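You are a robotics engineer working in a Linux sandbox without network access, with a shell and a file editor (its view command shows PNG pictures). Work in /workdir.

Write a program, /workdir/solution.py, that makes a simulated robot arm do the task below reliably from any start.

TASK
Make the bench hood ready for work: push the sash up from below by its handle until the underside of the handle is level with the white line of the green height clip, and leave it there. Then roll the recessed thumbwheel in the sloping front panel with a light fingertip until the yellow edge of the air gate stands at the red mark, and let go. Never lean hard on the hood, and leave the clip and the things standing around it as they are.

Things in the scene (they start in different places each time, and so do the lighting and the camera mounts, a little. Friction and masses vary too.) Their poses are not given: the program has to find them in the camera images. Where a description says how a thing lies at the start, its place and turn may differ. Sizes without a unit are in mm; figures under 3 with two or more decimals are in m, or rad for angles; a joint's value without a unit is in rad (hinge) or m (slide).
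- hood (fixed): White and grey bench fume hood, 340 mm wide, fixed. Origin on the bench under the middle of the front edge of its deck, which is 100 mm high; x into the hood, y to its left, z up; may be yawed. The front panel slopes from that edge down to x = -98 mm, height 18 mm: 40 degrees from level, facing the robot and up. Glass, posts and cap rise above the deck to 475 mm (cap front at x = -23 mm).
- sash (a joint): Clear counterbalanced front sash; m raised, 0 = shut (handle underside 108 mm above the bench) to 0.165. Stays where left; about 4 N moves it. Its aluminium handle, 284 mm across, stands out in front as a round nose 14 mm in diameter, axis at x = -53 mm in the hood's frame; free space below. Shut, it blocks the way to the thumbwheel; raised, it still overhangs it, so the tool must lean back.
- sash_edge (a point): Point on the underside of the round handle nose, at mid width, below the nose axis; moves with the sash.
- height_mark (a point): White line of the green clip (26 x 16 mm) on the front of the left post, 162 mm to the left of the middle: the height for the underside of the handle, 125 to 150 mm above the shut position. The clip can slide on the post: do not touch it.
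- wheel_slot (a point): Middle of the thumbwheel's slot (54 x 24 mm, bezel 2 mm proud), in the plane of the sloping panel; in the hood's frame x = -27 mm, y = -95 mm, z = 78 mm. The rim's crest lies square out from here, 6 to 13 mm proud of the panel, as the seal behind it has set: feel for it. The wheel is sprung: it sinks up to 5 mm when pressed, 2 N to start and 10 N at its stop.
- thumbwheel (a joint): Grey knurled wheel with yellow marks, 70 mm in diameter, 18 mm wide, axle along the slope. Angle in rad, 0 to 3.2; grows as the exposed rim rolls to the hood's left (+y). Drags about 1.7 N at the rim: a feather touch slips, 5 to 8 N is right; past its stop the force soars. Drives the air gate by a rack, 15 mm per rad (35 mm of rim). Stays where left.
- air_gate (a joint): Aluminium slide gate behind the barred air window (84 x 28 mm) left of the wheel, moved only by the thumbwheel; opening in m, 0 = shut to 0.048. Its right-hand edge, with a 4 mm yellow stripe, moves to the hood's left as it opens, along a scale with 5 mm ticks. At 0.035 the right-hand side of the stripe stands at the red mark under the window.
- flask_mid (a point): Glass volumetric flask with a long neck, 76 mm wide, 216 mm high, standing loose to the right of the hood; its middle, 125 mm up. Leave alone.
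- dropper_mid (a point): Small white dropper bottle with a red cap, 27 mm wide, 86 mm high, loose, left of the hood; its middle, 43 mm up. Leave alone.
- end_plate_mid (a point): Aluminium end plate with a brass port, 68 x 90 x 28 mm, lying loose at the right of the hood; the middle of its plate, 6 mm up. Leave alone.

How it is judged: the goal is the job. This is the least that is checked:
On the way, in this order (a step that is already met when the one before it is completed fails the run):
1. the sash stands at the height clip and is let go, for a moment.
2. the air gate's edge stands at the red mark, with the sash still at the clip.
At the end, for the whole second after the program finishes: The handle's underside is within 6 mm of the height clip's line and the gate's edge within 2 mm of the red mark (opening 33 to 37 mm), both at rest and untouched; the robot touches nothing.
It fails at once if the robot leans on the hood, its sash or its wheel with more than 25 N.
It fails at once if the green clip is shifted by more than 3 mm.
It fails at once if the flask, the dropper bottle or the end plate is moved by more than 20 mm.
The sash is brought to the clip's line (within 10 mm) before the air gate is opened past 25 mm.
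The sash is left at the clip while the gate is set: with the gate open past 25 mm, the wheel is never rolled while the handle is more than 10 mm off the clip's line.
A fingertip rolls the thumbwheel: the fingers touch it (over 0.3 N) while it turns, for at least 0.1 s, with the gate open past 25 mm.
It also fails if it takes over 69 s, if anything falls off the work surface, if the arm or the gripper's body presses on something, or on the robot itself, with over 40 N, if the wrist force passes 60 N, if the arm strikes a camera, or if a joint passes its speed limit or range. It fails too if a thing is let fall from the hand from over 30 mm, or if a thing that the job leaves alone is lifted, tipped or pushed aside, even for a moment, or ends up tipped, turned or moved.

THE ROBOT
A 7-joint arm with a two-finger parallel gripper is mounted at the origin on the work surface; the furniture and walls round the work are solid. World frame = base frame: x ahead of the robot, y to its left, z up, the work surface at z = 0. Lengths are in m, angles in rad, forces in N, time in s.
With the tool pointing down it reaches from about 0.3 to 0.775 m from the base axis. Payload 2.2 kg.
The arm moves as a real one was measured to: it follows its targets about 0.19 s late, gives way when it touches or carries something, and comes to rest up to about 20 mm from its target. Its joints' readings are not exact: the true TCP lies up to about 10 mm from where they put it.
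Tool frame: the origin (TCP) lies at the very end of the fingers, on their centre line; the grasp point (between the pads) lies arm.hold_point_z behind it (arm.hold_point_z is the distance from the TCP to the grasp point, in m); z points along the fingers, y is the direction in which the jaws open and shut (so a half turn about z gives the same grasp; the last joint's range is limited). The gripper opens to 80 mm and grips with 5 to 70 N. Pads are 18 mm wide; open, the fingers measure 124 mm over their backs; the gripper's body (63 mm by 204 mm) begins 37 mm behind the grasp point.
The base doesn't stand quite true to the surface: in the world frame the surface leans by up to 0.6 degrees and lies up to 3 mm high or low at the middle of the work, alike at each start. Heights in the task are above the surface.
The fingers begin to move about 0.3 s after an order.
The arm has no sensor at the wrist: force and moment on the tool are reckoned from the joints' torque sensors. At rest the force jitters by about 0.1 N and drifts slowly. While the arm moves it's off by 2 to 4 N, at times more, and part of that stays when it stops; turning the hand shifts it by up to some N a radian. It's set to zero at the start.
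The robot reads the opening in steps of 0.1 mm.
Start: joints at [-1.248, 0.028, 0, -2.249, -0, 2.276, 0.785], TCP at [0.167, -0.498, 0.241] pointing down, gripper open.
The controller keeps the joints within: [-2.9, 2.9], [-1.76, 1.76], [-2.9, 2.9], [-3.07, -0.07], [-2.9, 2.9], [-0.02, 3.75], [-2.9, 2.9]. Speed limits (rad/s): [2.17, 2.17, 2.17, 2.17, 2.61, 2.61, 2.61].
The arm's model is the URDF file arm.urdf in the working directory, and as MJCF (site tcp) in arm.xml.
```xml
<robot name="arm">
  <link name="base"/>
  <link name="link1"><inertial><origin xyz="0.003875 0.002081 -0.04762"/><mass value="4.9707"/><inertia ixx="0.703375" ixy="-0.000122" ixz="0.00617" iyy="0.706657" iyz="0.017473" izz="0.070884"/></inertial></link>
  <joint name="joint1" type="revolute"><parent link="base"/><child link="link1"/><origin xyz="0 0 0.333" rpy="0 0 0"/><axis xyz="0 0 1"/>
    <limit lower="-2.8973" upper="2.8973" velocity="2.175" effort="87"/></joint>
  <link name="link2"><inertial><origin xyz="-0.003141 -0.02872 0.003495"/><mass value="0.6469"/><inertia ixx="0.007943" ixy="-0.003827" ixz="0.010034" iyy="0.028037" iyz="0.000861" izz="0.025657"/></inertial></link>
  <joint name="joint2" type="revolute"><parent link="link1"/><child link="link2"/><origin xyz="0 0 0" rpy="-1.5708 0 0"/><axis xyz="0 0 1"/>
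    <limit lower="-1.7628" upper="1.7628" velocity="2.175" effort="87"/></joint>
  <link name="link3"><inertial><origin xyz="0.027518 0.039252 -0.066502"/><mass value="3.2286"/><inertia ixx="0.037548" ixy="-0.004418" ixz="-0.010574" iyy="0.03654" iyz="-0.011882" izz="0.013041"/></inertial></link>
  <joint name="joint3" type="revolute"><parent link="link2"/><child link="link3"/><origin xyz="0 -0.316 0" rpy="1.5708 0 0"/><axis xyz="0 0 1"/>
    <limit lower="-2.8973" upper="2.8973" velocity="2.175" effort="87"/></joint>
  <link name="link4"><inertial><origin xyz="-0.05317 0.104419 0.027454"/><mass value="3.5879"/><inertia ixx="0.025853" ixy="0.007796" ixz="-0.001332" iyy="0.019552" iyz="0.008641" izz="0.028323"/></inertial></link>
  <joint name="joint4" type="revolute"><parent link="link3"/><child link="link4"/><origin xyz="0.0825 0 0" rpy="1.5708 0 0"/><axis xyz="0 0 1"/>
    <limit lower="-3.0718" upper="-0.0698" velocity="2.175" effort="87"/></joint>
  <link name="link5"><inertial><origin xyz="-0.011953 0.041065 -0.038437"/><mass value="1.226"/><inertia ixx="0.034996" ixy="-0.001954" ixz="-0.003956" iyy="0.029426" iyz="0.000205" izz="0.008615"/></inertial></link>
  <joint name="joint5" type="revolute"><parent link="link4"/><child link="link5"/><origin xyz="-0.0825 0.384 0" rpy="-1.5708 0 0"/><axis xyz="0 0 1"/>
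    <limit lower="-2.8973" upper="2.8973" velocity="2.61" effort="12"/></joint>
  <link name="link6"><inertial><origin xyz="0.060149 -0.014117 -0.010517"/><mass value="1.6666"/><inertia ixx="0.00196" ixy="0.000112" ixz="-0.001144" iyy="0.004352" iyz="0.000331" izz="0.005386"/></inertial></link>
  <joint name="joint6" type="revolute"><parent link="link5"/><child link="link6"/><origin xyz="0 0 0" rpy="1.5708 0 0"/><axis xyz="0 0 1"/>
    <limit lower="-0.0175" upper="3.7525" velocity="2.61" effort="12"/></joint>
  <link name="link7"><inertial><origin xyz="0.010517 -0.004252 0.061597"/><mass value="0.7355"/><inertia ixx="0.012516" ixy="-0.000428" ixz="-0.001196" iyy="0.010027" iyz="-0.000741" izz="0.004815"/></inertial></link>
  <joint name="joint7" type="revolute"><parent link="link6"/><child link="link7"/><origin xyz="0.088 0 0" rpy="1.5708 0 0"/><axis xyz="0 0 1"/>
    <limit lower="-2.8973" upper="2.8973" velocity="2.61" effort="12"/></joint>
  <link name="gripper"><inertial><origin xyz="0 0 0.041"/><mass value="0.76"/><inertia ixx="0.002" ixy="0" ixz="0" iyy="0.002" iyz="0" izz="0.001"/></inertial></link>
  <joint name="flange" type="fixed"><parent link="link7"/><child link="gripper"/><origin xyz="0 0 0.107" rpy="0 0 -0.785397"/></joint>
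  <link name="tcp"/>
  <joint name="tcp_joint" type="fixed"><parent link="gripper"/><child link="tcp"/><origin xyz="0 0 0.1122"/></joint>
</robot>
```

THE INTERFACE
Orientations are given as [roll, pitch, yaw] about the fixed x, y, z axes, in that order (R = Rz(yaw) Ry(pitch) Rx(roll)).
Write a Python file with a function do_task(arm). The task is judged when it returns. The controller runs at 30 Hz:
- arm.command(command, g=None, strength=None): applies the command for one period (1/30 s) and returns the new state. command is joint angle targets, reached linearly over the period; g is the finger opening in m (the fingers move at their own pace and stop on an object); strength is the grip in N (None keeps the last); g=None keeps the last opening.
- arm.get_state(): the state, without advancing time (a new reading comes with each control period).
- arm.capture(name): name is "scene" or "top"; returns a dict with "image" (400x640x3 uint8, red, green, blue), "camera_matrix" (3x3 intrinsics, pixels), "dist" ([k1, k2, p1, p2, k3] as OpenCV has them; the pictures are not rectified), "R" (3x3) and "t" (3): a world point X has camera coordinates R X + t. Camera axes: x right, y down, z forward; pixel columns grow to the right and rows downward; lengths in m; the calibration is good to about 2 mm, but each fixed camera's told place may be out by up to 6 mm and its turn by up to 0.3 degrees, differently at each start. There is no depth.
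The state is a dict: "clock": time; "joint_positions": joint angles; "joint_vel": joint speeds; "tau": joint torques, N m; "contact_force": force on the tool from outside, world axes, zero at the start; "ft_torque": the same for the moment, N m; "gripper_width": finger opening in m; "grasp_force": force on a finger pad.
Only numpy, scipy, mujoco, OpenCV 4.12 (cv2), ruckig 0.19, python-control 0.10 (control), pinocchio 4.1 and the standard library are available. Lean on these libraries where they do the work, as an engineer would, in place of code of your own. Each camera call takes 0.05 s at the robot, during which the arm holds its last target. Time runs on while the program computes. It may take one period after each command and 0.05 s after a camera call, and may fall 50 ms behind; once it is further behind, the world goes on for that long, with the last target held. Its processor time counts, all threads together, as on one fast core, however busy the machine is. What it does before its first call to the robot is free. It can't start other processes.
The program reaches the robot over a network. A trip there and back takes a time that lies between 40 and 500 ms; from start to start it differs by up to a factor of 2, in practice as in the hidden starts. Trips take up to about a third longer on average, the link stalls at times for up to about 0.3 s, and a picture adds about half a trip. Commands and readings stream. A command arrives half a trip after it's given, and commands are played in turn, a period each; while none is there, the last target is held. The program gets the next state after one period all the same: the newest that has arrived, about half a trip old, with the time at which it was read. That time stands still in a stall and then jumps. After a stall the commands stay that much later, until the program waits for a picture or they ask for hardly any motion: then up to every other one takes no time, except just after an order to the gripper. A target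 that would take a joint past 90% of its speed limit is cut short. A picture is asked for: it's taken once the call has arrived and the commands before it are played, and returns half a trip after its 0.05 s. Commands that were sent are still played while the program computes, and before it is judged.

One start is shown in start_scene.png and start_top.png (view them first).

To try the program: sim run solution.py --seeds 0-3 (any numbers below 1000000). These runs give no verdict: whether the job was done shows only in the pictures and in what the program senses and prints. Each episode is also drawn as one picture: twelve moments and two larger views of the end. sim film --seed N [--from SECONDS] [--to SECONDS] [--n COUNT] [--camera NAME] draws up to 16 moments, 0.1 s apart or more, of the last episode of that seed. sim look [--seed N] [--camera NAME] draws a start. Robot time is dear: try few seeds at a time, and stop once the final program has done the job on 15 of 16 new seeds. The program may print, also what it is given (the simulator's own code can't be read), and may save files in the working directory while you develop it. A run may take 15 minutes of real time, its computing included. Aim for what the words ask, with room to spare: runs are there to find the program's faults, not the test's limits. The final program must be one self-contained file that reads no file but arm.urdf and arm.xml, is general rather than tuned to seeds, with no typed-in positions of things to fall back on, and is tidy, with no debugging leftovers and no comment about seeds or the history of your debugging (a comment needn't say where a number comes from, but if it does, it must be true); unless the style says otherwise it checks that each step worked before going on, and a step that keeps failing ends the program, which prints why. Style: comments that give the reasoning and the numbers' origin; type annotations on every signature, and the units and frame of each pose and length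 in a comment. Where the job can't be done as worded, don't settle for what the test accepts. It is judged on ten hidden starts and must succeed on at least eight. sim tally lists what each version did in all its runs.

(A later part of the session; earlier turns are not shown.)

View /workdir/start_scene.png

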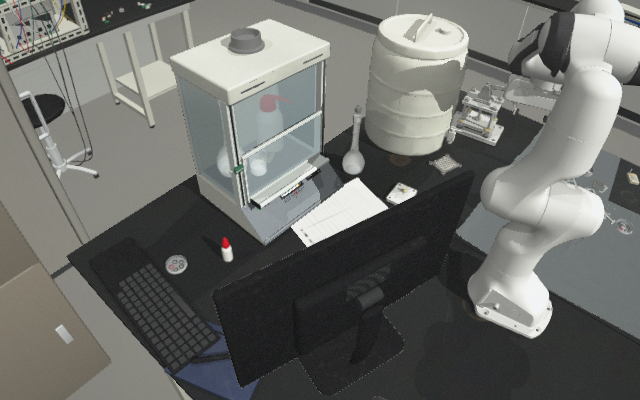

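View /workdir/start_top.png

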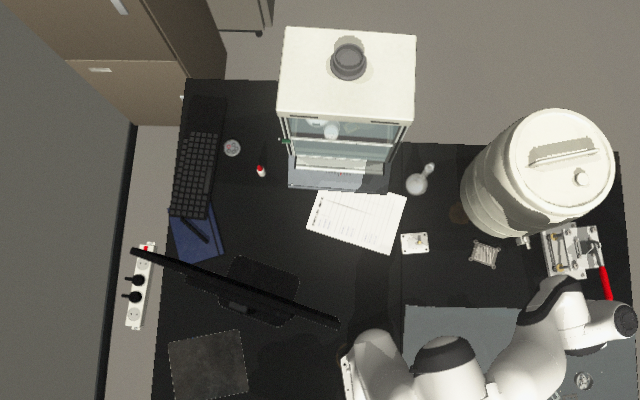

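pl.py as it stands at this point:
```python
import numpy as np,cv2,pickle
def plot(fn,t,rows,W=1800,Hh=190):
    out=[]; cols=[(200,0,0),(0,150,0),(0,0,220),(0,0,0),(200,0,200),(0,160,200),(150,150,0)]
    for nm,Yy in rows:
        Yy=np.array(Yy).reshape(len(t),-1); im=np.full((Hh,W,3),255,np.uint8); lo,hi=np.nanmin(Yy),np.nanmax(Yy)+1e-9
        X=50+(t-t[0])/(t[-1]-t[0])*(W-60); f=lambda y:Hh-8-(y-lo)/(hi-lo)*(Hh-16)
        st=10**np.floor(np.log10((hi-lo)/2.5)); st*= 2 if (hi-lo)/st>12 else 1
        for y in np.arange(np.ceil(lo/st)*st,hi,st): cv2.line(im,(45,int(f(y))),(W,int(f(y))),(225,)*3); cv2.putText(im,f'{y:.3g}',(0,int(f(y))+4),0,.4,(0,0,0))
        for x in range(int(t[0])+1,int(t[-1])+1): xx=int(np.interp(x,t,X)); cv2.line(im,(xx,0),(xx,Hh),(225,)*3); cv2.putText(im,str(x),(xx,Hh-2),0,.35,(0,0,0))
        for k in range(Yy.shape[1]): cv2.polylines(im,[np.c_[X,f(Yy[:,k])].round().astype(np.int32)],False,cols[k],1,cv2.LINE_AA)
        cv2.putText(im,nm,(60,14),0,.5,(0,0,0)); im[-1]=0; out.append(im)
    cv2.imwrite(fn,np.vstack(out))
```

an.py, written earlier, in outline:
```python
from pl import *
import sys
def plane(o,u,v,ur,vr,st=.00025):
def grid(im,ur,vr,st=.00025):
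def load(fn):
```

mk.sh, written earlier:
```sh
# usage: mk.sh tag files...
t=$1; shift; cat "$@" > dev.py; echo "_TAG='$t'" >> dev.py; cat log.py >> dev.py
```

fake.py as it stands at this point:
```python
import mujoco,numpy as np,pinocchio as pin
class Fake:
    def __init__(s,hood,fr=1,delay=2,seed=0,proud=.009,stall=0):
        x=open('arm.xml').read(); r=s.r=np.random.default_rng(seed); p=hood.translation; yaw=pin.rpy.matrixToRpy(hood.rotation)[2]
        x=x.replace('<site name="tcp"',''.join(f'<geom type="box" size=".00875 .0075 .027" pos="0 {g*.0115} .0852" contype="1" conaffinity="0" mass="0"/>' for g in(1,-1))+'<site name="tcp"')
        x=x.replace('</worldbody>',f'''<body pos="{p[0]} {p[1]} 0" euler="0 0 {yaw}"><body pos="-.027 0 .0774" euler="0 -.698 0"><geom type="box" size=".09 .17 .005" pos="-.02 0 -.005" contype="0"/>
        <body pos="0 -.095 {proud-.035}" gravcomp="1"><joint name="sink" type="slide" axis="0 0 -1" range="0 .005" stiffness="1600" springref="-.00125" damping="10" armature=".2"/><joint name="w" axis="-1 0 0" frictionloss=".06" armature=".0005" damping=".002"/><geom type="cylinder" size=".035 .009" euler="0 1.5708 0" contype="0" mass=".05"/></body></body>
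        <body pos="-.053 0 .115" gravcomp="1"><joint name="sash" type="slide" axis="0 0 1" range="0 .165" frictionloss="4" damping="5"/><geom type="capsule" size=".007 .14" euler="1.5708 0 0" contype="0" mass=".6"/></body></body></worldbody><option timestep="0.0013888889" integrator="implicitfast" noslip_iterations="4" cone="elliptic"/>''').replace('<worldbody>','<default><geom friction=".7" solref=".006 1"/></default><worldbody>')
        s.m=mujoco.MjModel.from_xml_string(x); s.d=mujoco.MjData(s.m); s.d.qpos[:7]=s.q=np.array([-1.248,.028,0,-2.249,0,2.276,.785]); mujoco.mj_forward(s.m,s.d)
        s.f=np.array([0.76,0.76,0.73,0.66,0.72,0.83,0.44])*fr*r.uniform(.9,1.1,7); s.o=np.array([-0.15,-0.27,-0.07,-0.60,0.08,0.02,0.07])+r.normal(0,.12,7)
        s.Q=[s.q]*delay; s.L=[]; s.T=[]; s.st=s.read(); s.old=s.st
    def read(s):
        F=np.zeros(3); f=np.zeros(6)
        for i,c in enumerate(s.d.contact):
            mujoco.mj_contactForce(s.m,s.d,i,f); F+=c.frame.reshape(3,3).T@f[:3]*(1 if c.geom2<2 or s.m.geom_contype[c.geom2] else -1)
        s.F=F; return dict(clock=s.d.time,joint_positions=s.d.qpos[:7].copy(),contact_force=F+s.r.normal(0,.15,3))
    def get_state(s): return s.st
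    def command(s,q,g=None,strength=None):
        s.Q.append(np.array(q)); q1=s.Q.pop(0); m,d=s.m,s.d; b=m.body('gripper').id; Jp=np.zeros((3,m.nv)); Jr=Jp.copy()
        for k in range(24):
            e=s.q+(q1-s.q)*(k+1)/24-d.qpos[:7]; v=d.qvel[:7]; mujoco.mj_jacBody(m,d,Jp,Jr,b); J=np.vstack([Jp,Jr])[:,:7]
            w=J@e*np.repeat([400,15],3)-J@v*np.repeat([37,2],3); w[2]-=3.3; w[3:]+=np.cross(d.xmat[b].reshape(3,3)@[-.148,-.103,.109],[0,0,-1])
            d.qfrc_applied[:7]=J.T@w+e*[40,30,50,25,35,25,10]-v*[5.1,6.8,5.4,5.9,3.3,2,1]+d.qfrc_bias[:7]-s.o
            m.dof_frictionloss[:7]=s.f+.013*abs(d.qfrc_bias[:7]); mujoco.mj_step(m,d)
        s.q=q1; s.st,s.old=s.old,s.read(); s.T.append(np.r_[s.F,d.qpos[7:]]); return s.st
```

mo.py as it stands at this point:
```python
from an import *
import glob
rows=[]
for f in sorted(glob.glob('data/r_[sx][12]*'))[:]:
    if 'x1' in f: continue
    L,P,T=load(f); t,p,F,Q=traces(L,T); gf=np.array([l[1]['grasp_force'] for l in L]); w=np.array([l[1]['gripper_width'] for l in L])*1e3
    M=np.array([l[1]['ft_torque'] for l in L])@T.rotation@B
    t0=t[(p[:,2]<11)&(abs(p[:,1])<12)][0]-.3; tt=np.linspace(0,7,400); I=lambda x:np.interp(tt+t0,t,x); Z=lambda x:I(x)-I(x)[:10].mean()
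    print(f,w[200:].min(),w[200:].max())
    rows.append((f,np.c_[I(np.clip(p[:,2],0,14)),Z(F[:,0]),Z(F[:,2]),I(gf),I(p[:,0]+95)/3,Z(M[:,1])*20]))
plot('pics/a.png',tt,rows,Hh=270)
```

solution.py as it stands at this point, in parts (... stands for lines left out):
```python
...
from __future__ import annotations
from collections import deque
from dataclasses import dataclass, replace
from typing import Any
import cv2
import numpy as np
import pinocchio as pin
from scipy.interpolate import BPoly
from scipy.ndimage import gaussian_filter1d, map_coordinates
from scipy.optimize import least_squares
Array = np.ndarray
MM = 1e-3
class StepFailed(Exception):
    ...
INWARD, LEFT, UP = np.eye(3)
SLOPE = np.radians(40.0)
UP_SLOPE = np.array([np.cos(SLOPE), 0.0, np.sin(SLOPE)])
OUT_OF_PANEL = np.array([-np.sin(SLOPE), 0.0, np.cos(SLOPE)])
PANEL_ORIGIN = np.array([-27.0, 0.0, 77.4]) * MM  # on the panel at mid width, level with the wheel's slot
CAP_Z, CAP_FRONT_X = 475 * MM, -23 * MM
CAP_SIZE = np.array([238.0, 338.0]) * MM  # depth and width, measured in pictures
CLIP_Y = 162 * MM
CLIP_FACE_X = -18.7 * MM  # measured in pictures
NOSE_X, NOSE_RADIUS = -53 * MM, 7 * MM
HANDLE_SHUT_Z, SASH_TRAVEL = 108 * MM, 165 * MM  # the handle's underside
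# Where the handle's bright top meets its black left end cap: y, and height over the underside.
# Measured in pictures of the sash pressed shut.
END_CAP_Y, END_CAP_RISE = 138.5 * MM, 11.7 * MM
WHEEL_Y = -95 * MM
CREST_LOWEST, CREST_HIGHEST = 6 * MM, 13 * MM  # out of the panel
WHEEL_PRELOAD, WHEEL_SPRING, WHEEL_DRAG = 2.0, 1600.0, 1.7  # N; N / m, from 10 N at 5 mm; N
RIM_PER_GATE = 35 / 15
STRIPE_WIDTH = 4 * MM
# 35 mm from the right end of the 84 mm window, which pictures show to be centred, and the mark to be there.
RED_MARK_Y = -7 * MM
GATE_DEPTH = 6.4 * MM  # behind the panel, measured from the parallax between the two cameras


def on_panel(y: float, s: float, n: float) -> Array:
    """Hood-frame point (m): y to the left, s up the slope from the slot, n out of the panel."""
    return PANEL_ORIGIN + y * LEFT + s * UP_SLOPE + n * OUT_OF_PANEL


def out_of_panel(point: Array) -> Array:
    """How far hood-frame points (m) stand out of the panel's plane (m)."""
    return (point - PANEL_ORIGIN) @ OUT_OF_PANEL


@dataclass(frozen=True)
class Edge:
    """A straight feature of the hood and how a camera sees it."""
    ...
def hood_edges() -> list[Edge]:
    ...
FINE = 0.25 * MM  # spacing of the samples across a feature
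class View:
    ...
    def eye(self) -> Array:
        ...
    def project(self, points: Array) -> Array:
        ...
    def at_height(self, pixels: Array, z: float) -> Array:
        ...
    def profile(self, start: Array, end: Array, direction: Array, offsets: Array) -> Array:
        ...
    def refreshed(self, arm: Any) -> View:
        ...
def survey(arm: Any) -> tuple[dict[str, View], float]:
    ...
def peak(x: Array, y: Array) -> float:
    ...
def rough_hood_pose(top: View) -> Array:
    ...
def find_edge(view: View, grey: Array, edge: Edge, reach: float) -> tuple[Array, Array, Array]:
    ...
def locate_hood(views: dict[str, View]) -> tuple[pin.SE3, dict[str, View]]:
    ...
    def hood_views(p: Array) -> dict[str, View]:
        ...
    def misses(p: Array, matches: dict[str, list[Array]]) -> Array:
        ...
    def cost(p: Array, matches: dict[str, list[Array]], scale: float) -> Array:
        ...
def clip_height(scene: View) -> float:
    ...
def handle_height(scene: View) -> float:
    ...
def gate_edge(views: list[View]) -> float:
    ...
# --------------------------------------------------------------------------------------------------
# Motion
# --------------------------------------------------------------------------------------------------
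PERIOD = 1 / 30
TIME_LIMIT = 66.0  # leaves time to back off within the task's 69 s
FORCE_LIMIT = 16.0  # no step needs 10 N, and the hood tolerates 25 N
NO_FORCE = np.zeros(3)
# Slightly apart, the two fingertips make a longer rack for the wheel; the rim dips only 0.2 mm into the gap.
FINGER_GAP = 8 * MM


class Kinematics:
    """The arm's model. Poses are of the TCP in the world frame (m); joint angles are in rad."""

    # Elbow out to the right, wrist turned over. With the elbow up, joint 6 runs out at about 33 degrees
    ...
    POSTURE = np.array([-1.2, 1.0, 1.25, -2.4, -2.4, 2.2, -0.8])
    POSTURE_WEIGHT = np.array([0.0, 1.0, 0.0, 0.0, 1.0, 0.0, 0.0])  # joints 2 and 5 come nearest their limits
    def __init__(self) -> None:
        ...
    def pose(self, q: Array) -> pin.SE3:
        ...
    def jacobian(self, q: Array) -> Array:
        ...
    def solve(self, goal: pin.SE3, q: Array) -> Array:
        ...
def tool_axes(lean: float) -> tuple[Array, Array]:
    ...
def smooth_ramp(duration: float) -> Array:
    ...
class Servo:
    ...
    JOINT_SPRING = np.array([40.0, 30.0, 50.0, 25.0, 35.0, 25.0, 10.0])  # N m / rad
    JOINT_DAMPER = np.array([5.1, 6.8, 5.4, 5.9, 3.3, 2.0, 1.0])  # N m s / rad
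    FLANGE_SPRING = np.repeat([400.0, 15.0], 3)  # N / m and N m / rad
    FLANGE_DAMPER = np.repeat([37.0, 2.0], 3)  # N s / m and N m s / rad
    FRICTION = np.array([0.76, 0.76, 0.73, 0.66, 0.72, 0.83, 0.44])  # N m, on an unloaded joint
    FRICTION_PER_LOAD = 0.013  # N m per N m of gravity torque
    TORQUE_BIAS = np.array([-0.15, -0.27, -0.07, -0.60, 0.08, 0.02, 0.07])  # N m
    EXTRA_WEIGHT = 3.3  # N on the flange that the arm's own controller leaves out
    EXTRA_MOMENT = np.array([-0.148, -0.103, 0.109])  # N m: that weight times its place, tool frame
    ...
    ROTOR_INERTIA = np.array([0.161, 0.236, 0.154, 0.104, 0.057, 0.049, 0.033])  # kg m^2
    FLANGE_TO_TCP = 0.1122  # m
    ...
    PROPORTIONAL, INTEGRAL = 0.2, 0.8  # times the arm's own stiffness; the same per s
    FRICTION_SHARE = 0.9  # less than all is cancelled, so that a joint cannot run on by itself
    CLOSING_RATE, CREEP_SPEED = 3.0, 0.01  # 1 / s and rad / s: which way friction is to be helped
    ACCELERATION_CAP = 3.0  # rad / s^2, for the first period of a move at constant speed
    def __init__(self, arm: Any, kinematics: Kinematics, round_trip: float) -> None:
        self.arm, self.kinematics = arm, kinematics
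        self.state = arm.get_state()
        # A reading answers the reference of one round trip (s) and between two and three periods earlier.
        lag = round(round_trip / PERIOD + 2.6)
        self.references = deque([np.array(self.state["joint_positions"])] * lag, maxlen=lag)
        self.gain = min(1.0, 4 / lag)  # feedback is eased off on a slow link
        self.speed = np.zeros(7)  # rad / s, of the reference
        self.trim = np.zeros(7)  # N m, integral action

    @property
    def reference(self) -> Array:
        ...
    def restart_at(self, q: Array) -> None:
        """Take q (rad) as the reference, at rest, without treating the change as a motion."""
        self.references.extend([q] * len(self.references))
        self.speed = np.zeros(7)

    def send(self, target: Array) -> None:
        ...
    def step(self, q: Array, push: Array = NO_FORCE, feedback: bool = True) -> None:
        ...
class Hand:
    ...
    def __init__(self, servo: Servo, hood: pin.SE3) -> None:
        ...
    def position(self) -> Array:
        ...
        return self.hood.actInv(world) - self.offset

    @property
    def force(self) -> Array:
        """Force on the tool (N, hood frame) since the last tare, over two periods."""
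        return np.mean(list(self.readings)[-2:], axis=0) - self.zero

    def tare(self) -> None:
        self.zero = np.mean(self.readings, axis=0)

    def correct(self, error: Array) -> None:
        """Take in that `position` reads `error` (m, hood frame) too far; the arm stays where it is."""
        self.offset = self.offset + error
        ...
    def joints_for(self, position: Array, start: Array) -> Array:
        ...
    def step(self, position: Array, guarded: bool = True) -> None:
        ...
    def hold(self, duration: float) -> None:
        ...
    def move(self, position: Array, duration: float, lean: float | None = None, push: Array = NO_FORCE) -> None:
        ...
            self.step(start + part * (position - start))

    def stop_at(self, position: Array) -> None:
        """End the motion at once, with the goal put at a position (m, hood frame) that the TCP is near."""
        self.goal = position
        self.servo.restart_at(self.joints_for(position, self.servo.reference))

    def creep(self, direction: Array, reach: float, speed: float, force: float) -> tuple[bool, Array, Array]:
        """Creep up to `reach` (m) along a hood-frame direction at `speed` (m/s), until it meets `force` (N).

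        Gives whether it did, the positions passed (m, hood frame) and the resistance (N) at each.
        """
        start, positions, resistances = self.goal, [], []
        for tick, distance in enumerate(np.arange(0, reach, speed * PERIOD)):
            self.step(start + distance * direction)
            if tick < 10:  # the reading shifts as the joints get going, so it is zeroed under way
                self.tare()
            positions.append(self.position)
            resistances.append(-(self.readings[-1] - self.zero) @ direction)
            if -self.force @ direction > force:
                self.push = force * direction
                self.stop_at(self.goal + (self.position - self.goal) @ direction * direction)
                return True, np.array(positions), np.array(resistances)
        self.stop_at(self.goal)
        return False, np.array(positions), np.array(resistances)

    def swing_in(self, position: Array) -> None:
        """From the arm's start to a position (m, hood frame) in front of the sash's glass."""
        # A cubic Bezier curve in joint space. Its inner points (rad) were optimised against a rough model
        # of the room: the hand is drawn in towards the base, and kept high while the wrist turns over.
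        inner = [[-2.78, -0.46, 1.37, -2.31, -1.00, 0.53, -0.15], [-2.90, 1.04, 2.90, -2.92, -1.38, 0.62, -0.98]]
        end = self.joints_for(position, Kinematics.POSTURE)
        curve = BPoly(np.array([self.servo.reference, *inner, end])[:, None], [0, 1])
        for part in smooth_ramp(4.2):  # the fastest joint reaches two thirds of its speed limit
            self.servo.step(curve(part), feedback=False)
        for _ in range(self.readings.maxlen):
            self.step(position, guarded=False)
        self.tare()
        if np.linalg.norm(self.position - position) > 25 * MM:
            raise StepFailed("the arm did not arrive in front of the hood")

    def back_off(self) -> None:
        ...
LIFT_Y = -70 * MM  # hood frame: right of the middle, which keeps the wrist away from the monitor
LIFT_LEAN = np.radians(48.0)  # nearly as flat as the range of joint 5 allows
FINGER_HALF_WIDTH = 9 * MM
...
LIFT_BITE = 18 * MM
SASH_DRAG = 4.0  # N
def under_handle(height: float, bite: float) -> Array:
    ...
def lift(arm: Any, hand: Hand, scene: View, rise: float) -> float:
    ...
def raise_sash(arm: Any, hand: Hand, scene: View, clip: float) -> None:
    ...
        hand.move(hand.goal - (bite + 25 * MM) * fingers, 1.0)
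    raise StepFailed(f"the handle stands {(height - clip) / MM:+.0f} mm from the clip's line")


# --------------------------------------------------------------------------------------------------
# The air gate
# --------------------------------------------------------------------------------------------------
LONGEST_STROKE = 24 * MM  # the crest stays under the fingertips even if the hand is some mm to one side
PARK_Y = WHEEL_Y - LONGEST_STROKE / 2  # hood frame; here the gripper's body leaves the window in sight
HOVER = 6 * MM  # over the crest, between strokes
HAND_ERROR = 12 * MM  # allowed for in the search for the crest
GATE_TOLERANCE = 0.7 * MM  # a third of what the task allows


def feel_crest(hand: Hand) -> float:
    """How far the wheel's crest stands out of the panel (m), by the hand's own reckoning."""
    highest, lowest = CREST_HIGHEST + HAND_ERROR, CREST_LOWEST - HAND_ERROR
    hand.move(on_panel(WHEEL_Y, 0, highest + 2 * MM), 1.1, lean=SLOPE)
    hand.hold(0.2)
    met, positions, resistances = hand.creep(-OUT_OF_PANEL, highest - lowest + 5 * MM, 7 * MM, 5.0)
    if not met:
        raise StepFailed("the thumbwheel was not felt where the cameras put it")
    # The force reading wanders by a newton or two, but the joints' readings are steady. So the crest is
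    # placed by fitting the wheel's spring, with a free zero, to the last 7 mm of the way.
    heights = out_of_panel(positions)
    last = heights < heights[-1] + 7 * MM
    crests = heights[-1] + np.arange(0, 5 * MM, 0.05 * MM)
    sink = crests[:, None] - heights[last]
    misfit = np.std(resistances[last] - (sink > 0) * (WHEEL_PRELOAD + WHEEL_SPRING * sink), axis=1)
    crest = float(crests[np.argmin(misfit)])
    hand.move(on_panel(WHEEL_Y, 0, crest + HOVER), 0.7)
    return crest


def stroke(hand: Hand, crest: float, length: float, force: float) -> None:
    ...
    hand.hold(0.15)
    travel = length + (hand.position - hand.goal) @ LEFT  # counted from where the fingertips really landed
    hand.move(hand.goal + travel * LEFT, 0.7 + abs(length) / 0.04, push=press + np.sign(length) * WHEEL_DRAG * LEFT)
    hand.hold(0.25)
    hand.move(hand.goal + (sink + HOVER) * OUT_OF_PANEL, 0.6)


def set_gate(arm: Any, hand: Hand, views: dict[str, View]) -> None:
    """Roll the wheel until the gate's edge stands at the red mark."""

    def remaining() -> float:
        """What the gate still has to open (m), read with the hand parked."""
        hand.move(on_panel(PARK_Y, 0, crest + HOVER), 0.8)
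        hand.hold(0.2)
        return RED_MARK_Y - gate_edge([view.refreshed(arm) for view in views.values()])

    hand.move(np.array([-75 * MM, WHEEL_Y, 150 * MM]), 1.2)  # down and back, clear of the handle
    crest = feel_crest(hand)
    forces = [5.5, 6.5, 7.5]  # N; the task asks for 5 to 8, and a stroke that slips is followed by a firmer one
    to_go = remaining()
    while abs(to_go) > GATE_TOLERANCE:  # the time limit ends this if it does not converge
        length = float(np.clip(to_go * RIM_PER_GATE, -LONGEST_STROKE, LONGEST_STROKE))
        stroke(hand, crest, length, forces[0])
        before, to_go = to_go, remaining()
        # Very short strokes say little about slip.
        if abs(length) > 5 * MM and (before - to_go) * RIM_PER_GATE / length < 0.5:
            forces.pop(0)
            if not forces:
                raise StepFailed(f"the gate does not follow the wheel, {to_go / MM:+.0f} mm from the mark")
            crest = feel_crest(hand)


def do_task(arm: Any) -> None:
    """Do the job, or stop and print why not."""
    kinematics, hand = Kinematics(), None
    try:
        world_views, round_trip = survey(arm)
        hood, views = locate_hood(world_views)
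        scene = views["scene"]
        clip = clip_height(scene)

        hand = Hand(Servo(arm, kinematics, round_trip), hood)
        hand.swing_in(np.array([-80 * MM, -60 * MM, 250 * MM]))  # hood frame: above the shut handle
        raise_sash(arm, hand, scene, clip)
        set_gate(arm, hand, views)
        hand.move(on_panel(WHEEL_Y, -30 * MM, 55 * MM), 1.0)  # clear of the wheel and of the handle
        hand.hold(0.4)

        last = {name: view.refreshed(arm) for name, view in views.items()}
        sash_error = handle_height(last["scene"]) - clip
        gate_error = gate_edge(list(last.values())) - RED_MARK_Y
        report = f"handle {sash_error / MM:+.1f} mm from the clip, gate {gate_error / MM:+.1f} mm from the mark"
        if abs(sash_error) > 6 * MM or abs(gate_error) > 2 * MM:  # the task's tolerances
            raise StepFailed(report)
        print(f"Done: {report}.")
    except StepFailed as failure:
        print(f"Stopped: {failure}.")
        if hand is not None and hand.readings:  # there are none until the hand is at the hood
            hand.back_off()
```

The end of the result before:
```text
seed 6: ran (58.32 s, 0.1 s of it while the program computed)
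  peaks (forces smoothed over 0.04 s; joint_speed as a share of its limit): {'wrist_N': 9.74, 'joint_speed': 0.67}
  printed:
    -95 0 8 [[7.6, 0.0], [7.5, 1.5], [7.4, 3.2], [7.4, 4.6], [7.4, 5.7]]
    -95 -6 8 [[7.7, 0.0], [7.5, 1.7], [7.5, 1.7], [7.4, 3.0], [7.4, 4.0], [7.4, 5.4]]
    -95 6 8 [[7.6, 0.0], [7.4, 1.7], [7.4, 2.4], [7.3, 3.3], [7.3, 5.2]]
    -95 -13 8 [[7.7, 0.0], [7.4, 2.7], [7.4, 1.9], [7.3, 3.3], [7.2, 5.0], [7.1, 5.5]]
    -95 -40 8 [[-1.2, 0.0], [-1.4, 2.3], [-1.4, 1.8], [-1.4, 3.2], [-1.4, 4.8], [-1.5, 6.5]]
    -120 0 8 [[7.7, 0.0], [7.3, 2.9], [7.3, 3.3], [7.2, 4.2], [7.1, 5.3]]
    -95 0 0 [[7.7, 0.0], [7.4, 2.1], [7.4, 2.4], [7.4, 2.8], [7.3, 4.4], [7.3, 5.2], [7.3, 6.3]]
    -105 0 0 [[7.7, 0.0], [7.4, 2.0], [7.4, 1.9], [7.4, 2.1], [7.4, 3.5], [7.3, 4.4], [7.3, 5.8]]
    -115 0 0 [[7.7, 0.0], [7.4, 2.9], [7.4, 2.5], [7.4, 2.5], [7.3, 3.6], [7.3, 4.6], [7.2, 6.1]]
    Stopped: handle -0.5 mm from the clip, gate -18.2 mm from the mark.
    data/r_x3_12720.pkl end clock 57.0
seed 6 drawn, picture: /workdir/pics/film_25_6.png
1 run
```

```bash
cd /workdir; python - <<'E'
s=open('solution.py').read()
# hand: pad force, creep, press
s=s.replace('''    def tare(self)''','''    @property
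    def pressure(self) -> float:
        """Force on the fingertips (N): twice the pad reading, which gives half of it and does not drift."""
        return 2 * float(self.servo.state["grasp_force"])

    def tare(self)''')
a=s.index("    def creep("); b=s.index("    def swing_in(")
s=s[:a]+'''    def creep(self, direction: Array, reach: float, speed: float, force: float) -> Array | None:
        """Creep up to `reach` (m) along a hood-frame direction at `speed` (m/s), until it meets `force` (N).

        Gives where the touch began (m, hood frame), or None if that force was not met.
        """
        start, last_free = self.goal, self.position
        self.tare()
        for distance in np.arange(0, reach, speed * PERIOD):
            self.step(start + distance * direction)
            if self.pressure < 0.3:
                last_free = self.position
            # The joints' torques back the pads up, with an allowance for their error under way.
            if max(self.pressure, -self.force @ direction - 4.0) > force:
                self.push = force * direction
                self.stop_at(self.goal + (self.position - self.goal) @ direction * direction)
                return last_free
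        self.stop_at(self.goal)
        return None

'''+s[b:]
s=s.replace('''        self.speed = np.zeros(7)

    def send''','''        self.speed = np.zeros(7)
        self.trim = self.trim * TK

    def send''')
a=s.index("def feel_crest("); b=s.index("def set_gate(")
s=s[:a]+'''def press_wheel(hand: Hand, reach: float, force: float) -> float:
    """Go down by up to `reach` (m) until the wheel bears `force` (N). Gives its crest (m out of the panel)."""
    touch = hand.creep(-OUT_OF_PANEL, reach, PRESS_SPEED, force - LEAD)
    if touch is None:
        raise StepFailed("the thumbwheel was not felt where the cameras put it")
    return float(out_of_panel(touch))


def roll(hand: Hand, end_y: float, force: float) -> None:
    """Slide the pressing fingertips to `end_y` (m, hood frame), keeping `force` (N) on the wheel."""
    start, sink = hand.goal, 0.0
    travel = end_y - start[1]
    ramp = smooth_ramp(0.7 + abs(travel) / VS)
    press = force
    for part in np.r_[np.zeros(3), ramp, np.ones(7)]:
        shortfall = np.clip(force - hand.pressure, -3.0, 3.0)
        sink += CA * shortfall * PERIOD
        press += CP * shortfall * PERIOD
        hand.push = -press * OUT_OF_PANEL + min(1.0, 10 * part) * np.sign(travel) * WHEEL_DRAG * LEFT
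        hand.step(start + part * travel * LEFT - sink * OUT_OF_PANEL)
    hand.stop_at(hand.goal)


def stroke(hand: Hand, crest: float, length: float, force: float) -> None:
    """Roll the rim `length` (m) to the left, pressing with `force` (N) on a crest `crest` (m) out of the panel."""
    start = on_panel(WHEEL_Y - length / 2, 0, crest + HOVER)
    if np.linalg.norm(start - hand.goal) > 0.5 * MM:
        hand.move(start, 0.6)
    press_wheel(hand, HOVER + 15 * MM, force)
    roll(hand, hand.position[1] + length, force)  # counted from where the fingertips really landed
    hand.move(on_panel(hand.goal[1], 0, crest + HOVER), 0.6)


'''+s[b:]
s=s.replace("HOVER = 6 * MM","PRESS_SPEED=.006;LEAD=1;VS=.03;CA=0;CP=0;TK=1\nHOVER = 4 * MM").replace("FINGER_GAP = 8","FINGER_GAP = 4")
open('sol2.py','w').write(s)
s=open('fake.py').read()
s=s.replace("stall=0","travel=.005").replace('range="0 .005"','range="0 {travel}" solreflimit=".004 1"').replace("g*.0115","g*.0095").replace("contact_force=F","grasp_force=np.linalg.norm(F)/2,contact_force=F")
open('fake.py','w').write(s)
E
cat > tf2.py <<'E'
import sol2 as S, numpy as np, pinocchio as pin
from sol2 import *
from fake import Fake
from pl import plot
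B=np.c_[LEFT,UP_SLOPE,OUT_OF_PANEL]
def run(fr=1,delay=2,seed=0,travel=.005,ye=0,fn=None):
    T=pin.SE3(np.eye(3),np.array([.6,.17,0])); A=Fake(T,fr,delay,seed,travel=travel); h=Hand(Servo(A,Kinematics(),.045),T); A.d.joint('sash').qpos=.14; h.offset=ye*LEFT
    h.swing_in(np.array([-.1,-.095,.16])); h.move(on_panel(-.107,0,.013),1.5); h.hold(.3); n0=len(A.T); E=[]; I=[]; r=S.roll
    def roll(*a): i=len(A.T); r(*a); I.extend(range(i,len(A.T)))
    S.roll=roll
    try:
      for L in(.024,.024,.01,-.003):
        w=A.d.joint('w').qpos[0]; stroke(h,.009,L,6); E.append(((A.d.joint('w').qpos[0]-w)*.035-L)*1e3); h.move(on_panel(-.107,0,.013),.8); h.hold(.2)
    finally: S.roll=r
    X=np.array(A.T); F=X[:,:3]@B
    if fn: return F[n0:]
    return np.r_[F[I,2].mean(),F[I,2].std(),F[I,2].min(),F[n0:,2].max(),np.abs(E[2:]).max(),(len(X)-n0)/120]
CASES=[(1,2,1,.005,0),(.85,3,2,.0001,.005),(1.15,2,3,.0013,-.006),(1,2,4,.0001,-.003)]
def job(p):
    S.CA,S.CP,S.TK,S.LEAD=p
    try: R=np.array([run(*a) for a in CASES])
    except StepFailed as e: return p,99,e
    return p,round(np.hypot(R[:,0]-6,R[:,1]).mean(),2),R.T.round(1).tolist()
if __name__=='__main__':
    import itertools,multiprocessing as mp
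    with mp.Pool(4) as P: O=P.map(job,[(*a,*b) for a in((0,0),(.001,0),(.002,0),(0,2),(0,4),(.001,2)) for b in itertools.product((0,1),(.5,1.5))])
    for o in sorted(O,key=lambda o:o[1]): print(o)
E
time OMP_NUM_THREADS=1 python tf2.py
```

```text
((0, 4, 0, 0.5), np.float64(0.82), [[5.7, 5.9, 5.9, 5.9], [0.4, 1.0, 0.8, 0.9], [4.9, 3.4, 4.1, 3.4], [6.3, 7.9, 9.5, 7.7], [0.7, 0.9, 0.3, 0.4], [4.9, 4.6, 4.7, 4.6]])
((0.001, 2, 1, 0.5), np.float64(0.87), [[5.9, 5.9, 5.9, 5.8], [0.4, 1.2, 0.8, 1.0], [5.1, 2.3, 4.1, 3.1], [6.5, 8.4, 10.2, 7.5], [0.4, 0.8, 0.8, 0.3], [4.9, 4.5, 4.7, 4.6]])
((0.001, 2, 1, 1.5), np.float64(0.88), [[5.5, 5.9, 5.9, 5.8], [0.2, 1.3, 0.8, 0.9], [4.8, 2.4, 4.1, 3.3], [6.0, 11.2, 10.2, 8.2], [0.7, 0.9, 0.8, 0.3], [4.8, 4.4, 4.7, 4.5]])
((0, 2, 0, 0.5), np.float64(0.9), [[5.7, 5.9, 6.1, 6.1], [0.5, 1.0, 1.0, 1.1], [4.9, 3.1, 4.1, 3.3], [6.3, 7.9, 9.9, 8.8], [0.8, 0.9, 0.4, 0.7], [4.9, 4.6, 4.7, 4.6]])
((0.001, 2, 0, 0.5), np.float64(0.92), [[5.7, 5.7, 5.7, 5.7], [0.4, 1.3, 0.9, 0.9], [4.9, 2.2, 4.1, 3.6], [6.4, 8.9, 10.3, 7.7], [0.7, 1.6, 0.8, 0.2], [4.9, 4.6, 4.7, 4.6]])
((0.001, 0, 0, 0.5), np.float64(0.93), [[5.7, 5.8, 5.9, 5.8], [0.4, 1.0, 1.1, 1.0], [4.9, 3.4, 4.1, 2.8], [6.4, 9.4, 9.6, 7.5], [0.9, 1.4, 0.9, 0.3], [4.9, 4.6, 4.7, 4.6]])
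((0.001, 0, 1, 0.5), np.float64(0.93), [[5.9, 5.8, 6.0, 5.8], [0.4, 1.3, 0.8, 1.0], [5.1, 2.2, 4.2, 3.7], [6.6, 8.5, 10.3, 7.7], [0.6, 0.7, 1.3, 0.5], [4.9, 4.5, 4.7, 4.6]])
((0.001, 2, 0, 1.5), np.float64(0.95), [[5.5, 5.8, 5.7, 5.8], [0.2, 1.3, 0.9, 1.0], [4.8, 2.7, 4.1, 3.6], [5.9, 10.4, 10.3, 8.5], [1.0, 0.9, 0.8, 0.1], [4.7, 4.4, 4.7, 4.5]])
((0.001, 0, 0, 1.5), np.float64(0.96), [[5.4, 5.7, 5.8, 5.9], [0.2, 1.2, 0.9, 1.0], [4.9, 2.1, 4.1, 3.1], [5.8, 10.1, 10.7, 8.9], [0.9, 0.6, 1.4, 0.3], [4.7, 4.4, 4.7, 4.5]])
((0.002, 0, 0, 1.5), np.float64(0.98), [[5.6, 5.9, 5.6, 5.8], [0.2, 1.5, 1.0, 0.9], [4.9, 2.3, 4.0, 2.7], [5.9, 10.5, 7.4, 7.6], [0.6, 1.0, 1.0, 0.4], [4.7, 4.4, 4.7, 4.5]])
((0, 2, 1, 0.5), np.float64(0.98), [[6.0, 6.2, 6.1, 6.1], [0.4, 1.5, 1.0, 1.0], [5.3, 2.1, 4.1, 3.7], [6.6, 9.7, 9.6, 8.8], [0.5, 0.8, 0.5, 1.0], [4.9, 4.5, 4.7, 4.6]])
((0, 4, 0, 1.5), np.float64(1.0), [[5.4, 5.7, 5.9, 6.0], [0.3, 1.4, 0.8, 1.1], [4.9, 2.5, 4.1, 3.4], [6.0, 9.9, 9.5, 9.1], [1.3, 1.4, 0.3, 0.9], [4.7, 4.4, 4.7, 4.5]])
((0.001, 0, 1, 1.5), np.float64(1.01), [[5.4, 5.9, 6.0, 5.8], [0.2, 1.5, 0.8, 1.1], [4.9, 2.2, 4.2, 0.5], [6.0, 11.0, 10.3, 8.8], [0.8, 0.8, 1.3, 0.6], [4.8, 4.4, 4.7, 4.4]])
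((0.002, 0, 1, 0.5), np.float64(1.01), [[5.8, 5.7, 5.8, 5.7], [0.5, 1.6, 0.8, 1.1], [5.0, 2.2, 4.1, 3.3], [6.6, 9.8, 8.5, 7.5], [0.5, 0.9, 1.2, 0.5], [4.9, 4.5, 4.7, 4.6]])
((0, 4, 1, 0.5), np.float64(1.01), [[5.9, 6.0, 6.0, 5.9], [0.4, 1.8, 0.8, 1.0], [5.2, 2.1, 4.0, 3.4], [6.6, 10.7, 10.5, 7.5], [0.6, 0.9, 0.6, 1.0], [4.9, 4.4, 4.7, 4.6]])
((0, 0, 0, 0.5), np.float64(1.05), [[5.7, 6.2, 6.4, 7.0], [0.5, 0.9, 1.3, 0.9], [5.0, 3.5, 4.6, 4.2], [6.4, 8.0, 10.7, 8.7], [0.9, 0.9, 0.4, 0.1], [4.9, 4.6, 4.7, 4.6]])
((0, 2, 0, 1.5), np.float64(1.06), [[5.2, 5.6, 6.1, 6.1], [0.3, 1.2, 1.0, 1.2], [4.6, 2.4, 4.1, 3.4], [5.7, 8.9, 9.9, 10.0], [1.3, 1.3, 0.4, 0.8], [4.7, 4.4, 4.7, 4.5]])
((0, 2, 1, 1.5), np.float64(1.07), [[5.4, 6.0, 6.1, 6.0], [0.3, 1.6, 1.0, 1.0], [4.9, 2.4, 4.1, 3.3], [5.9, 10.5, 9.6, 9.8], [0.8, 1.0, 0.5, 0.5], [4.8, 4.4, 4.7, 4.5]])
((0, 4, 1, 1.5), np.float64(1.07), [[5.5, 6.1, 6.0, 5.8], [0.3, 1.9, 0.8, 1.0], [5.0, 2.1, 4.0, 3.4], [6.0, 11.2, 10.5, 9.0], [0.7, 0.7, 0.6, 0.6], [4.8, 4.4, 4.7, 4.5]])
((0.002, 0, 1, 1.5), np.float64(1.09), [[5.6, 5.9, 5.8, 5.8], [0.2, 1.9, 0.8, 1.2], [5.0, 2.1, 4.1, 0.6], [6.0, 10.2, 8.5, 9.4], [0.8, 1.3, 1.2, 0.9], [4.8, 4.4, 4.7, 4.4]])
((0, 0, 1, 0.5), np.float64(1.12), [[6.1, 6.8, 6.5, 6.5], [0.3, 1.5, 1.2, 1.1], [5.4, 2.1, 4.4, 4.6], [6.7, 9.5, 10.2, 10.5], [0.4, 0.6, 0.5, 0.2], [4.9, 4.5, 4.7, 4.6]])
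((0.002, 0, 0, 0.5), np.float64(1.15), [[5.7, 5.8, 5.6, 5.7], [0.3, 2.0, 1.0, 1.1], [5.0, 2.1, 4.0, 0.0], [6.4, 10.4, 7.4, 8.1], [0.9, 1.3, 1.0, 0.5], [4.9, 4.6, 4.7, 4.6]])
((0, 0, 0, 1.5), np.float64(1.2), [[5.1, 5.7, 6.4, 6.7], [0.4, 1.1, 1.3, 1.1], [4.3, 2.5, 4.6, 4.2], [5.7, 8.5, 10.7, 10.0], [1.3, 1.3, 0.4, 0.5], [4.7, 4.4, 4.7, 4.5]])
((0, 0, 1, 1.5), np.float64(1.28), [[5.2, 6.4, 6.5, 5.9], [0.4, 1.3, 1.2, 1.5], [4.3, 2.5, 4.4, 0.5], [5.9, 9.7, 10.2, 10.5], [0.8, 1.2, 0.5, 0.2], [4.8, 4.4, 4.7, 4.5]])

real	0m36.246s
user	2m19.237s
sys	0m0.205s
```

```bash
cd /workdir; cat > mo.py <<'E'
from an import *
import glob
rows=[]
for f in sorted(glob.glob('data/r_s1*')):
    L,P,T=load(f); t,p,F,Q=traces(L,T); gf=np.array([l[1]['grasp_force'] for l in L]); tt=np.linspace(5,19,500); I=lambda x:np.interp(tt,t,x); Z=lambda x:I(x)-np.interp(8,t,x)
    rows.append((f,np.c_[Z(F[:,1]),Z(F[:,2]),2*I(gf)])); d=np.diff(t); print((d<=0).sum(),d.max())
plot('pics/a.png',tt,rows,Hh=220,W=1400)
E
python mo.py
python - <<'E'
s=open('sol2.py').read()
s=s.replace("        self.trim = self.trim * TK\n","")
s=s.replace('''        start, last_free = self.goal, self.position
''','''        start, last_free, trim = self.goal, self.position, self.servo.trim
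''').replace('''                last_free = self.position
''','''                last_free, trim = self.position, self.servo.trim
''').replace('''                self.push = force * direction
''','''                self.push = force * direction
                self.servo.trim = trim  # forget what the servo wound up against the obstacle
''')
a=s.index("LONGEST_STROKE ="); b=s.index("def do_task(")
s=s[:a]+'''LONGEST_STROKE = 24 * MM  # the fingertips span about 34 mm, so the crest stays under them
PARK_Y = WHEEL_Y - LONGEST_STROKE / 2  # hood frame; here the gripper's body leaves the window in sight
HOVER = 5 * MM  # over the crest, between strokes
HAND_ERROR = 13 * MM  # of the joints' readings and the cameras together, allowed for in the search for the crest
GATE_TOLERANCE = 0.7 * MM  # a third of what the task allows


def roll(hand: Hand, travel: float, force: float) -> None:
    """Slide the pressing fingertips `travel` (m) to the left, keeping `force` (N) on the wheel.

    The wheel's spring cannot be relied on to set the force, as it may have next to no travel.
    """
    start, press = hand.goal, force
    travel += (hand.position - start) @ LEFT  # counted from where the fingertips really landed
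    for part in np.r_[np.zeros(3), smooth_ramp(0.7 + abs(travel) / 0.03), np.ones(7)]:  # with time to settle
        # Integral action of 4 / s, tuned in simulation on both a sprung and a rigid wheel.
        press += 4.0 * hand.servo.gain * PERIOD * np.clip(force - hand.pressure, -3.0, 3.0)
        press = float(np.clip(press, force - 4.0, force + 4.0))
        hand.push = -press * OUT_OF_PANEL + min(1.0, 10 * part) * np.sign(travel) * WHEEL_DRAG * LEFT
        hand.step(start + part * travel * LEFT)


def stroke(hand: Hand, length: float, force: float) -> None:
    """From above the wheel, feel for it, roll its rim `length` (m) to the left under `force` (N), and lift off."""
    height = out_of_panel(hand.goal)
    start = on_panel(WHEEL_Y - length / 2, 0, height)
    if np.linalg.norm(start - hand.goal) > 0.5 * MM:
        hand.move(start, 0.6)
    # At this speed even a rigid wheel is met with only about 3 N; the force runs on by under 1 N after the stop.
    reach = height - (CREST_LOWEST - WHEEL_TRAVEL - HAND_ERROR)
    crest = hand.creep(-OUT_OF_PANEL, reach, 7 * MM, force - 0.5)
    if crest is None:
        raise StepFailed("the thumbwheel was not felt where the cameras put it")
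    roll(hand, length, force)
    hand.move(on_panel(hand.goal @ LEFT, 0, out_of_panel(crest) + HOVER), 0.6)


def set_gate(arm: Any, hand: Hand, views: dict[str, View]) -> None:
    """Roll the wheel until the gate's edge stands at the red mark."""

    def remaining(height: float, duration: float) -> float:
        """What the gate still has to open (m), read after parking the hand `height` (m) out of the panel."""
        hand.move(on_panel(PARK_Y, 0, height), duration, lean=SLOPE)
        hand.hold(0.2)
        return RED_MARK_Y - gate_edge([view.refreshed(arm) for view in views.values()])

    hand.move(np.array([-75 * MM, WHEEL_Y, 150 * MM]), 1.2)  # hood frame: down and back, clear of the handle
    to_go = remaining(CREST_HIGHEST + HAND_ERROR, 1.1)
    forces = [6.2, 7.0, 7.5]  # N; the task asks for 5 to 8, and a stroke that slips is followed by a firmer one
    while abs(to_go) > GATE_TOLERANCE:  # the time limit ends this if it does not converge
        length = float(np.clip(to_go * RIM_PER_GATE, -LONGEST_STROKE, LONGEST_STROKE))
        stroke(hand, length, forces[0])
        before, to_go = to_go, remaining(out_of_panel(hand.goal), 0.8)
        # Very short strokes say little about slip.
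        if abs(length) > 5 * MM and (before - to_go) * RIM_PER_GATE / length < 0.5:
            forces.pop(0)
            if not forces:
                raise StepFailed(f"the gate does not follow the wheel, with {to_go / MM:+.0f} mm to go")


'''+s[b:]
s=s.replace("WHEEL_PRELOAD, WHEEL_SPRING, WHEEL_DRAG = 2.0, 1600.0, 1.7  # N; N / m, from 10 N at 5 mm; N","WHEEL_TRAVEL = 5 * MM  # the most it sinks\nWHEEL_DRAG = 1.7  # N")
s=s.replace("the rim dips only 0.2 mm into the gap","the rim dips under 0.1 mm into the gap")
s=s.replace('''def out_of_panel(point: Array) -> Array:
    """How far hood-frame points (m) stand out of the panel's plane (m)."""
    return (point - PANEL_ORIGIN) @ OUT_OF_PANEL''','''def out_of_panel(point: Array) -> float:
    """How far a hood-frame point (m) stands out of the panel's plane (m)."""
    return float((point - PANEL_ORIGIN) @ OUT_OF_PANEL)''')
open('solution.py','w').write(s)
E
sh mk.sh s2 solution.py; sim run dev.py --seeds 4,6 2>&1 | tail -12
```

View /workdir/pics/a.png

```text
4 0.258300000000002
10 0.2834000000000003
2 0.28330000000000055
6 0.2916000000000025
  peaks (forces smoothed over 0.04 s; joint_speed as a share of its limit): {'wrist_N': 8.21, 'joint_speed': 0.67}
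  printed:
    Done: handle +0.1 mm from the clip, gate -0.6 mm from the mark.
    data/r_s2_18985.pkl end clock 44.6
seed 6: ran (34.94 s, 0.1 s of it while the program computed)
  peaks (forces smoothed over 0.04 s; joint_speed as a share of its limit): {'wrist_N': 8.63, 'joint_speed': 0.67}
  printed:
    Done: handle -0.6 mm from the clip, gate -0.6 mm from the mark.
    data/r_s2_12720.pkl end clock 33.6
seed 4 drawn, picture: /workdir/pics/film_27_4.png
seed 6 drawn, picture: /workdir/pics/film_27_6.png
2 run
```

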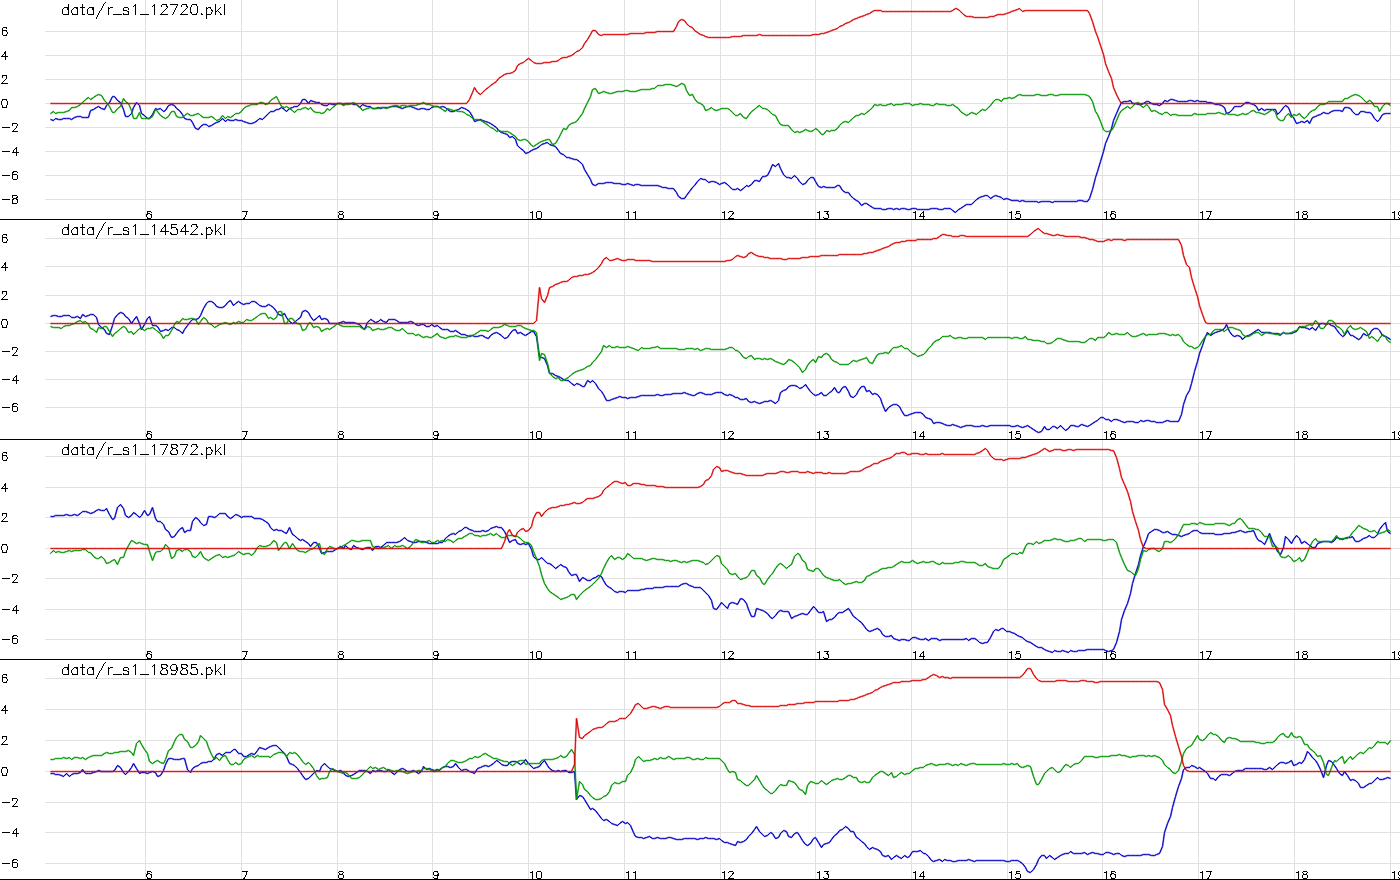

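```bash
cd /workdir; cat > mo.py <<'E'
from an import *
import glob
rows=[]
for f in sorted(glob.glob(sys.argv[1])):
    L,P,T=load(f); t,p,F,Q=traces(L,T); gf=np.array([l[1]['grasp_force'] for l in L]); tt=np.linspace(19,47,900); I=lambda x:np.interp(tt,t,x)
    rows.append((f,np.c_[I(np.clip(p[:,2],0,14)),I(p[:,0]+95)/4,2*I(gf)]))
plot('pics/a.png',tt,rows,Hh=max(200,700//len(rows)))
E
python mo.py 'data/r_s2*'
```

View /workdir/pics/a.png

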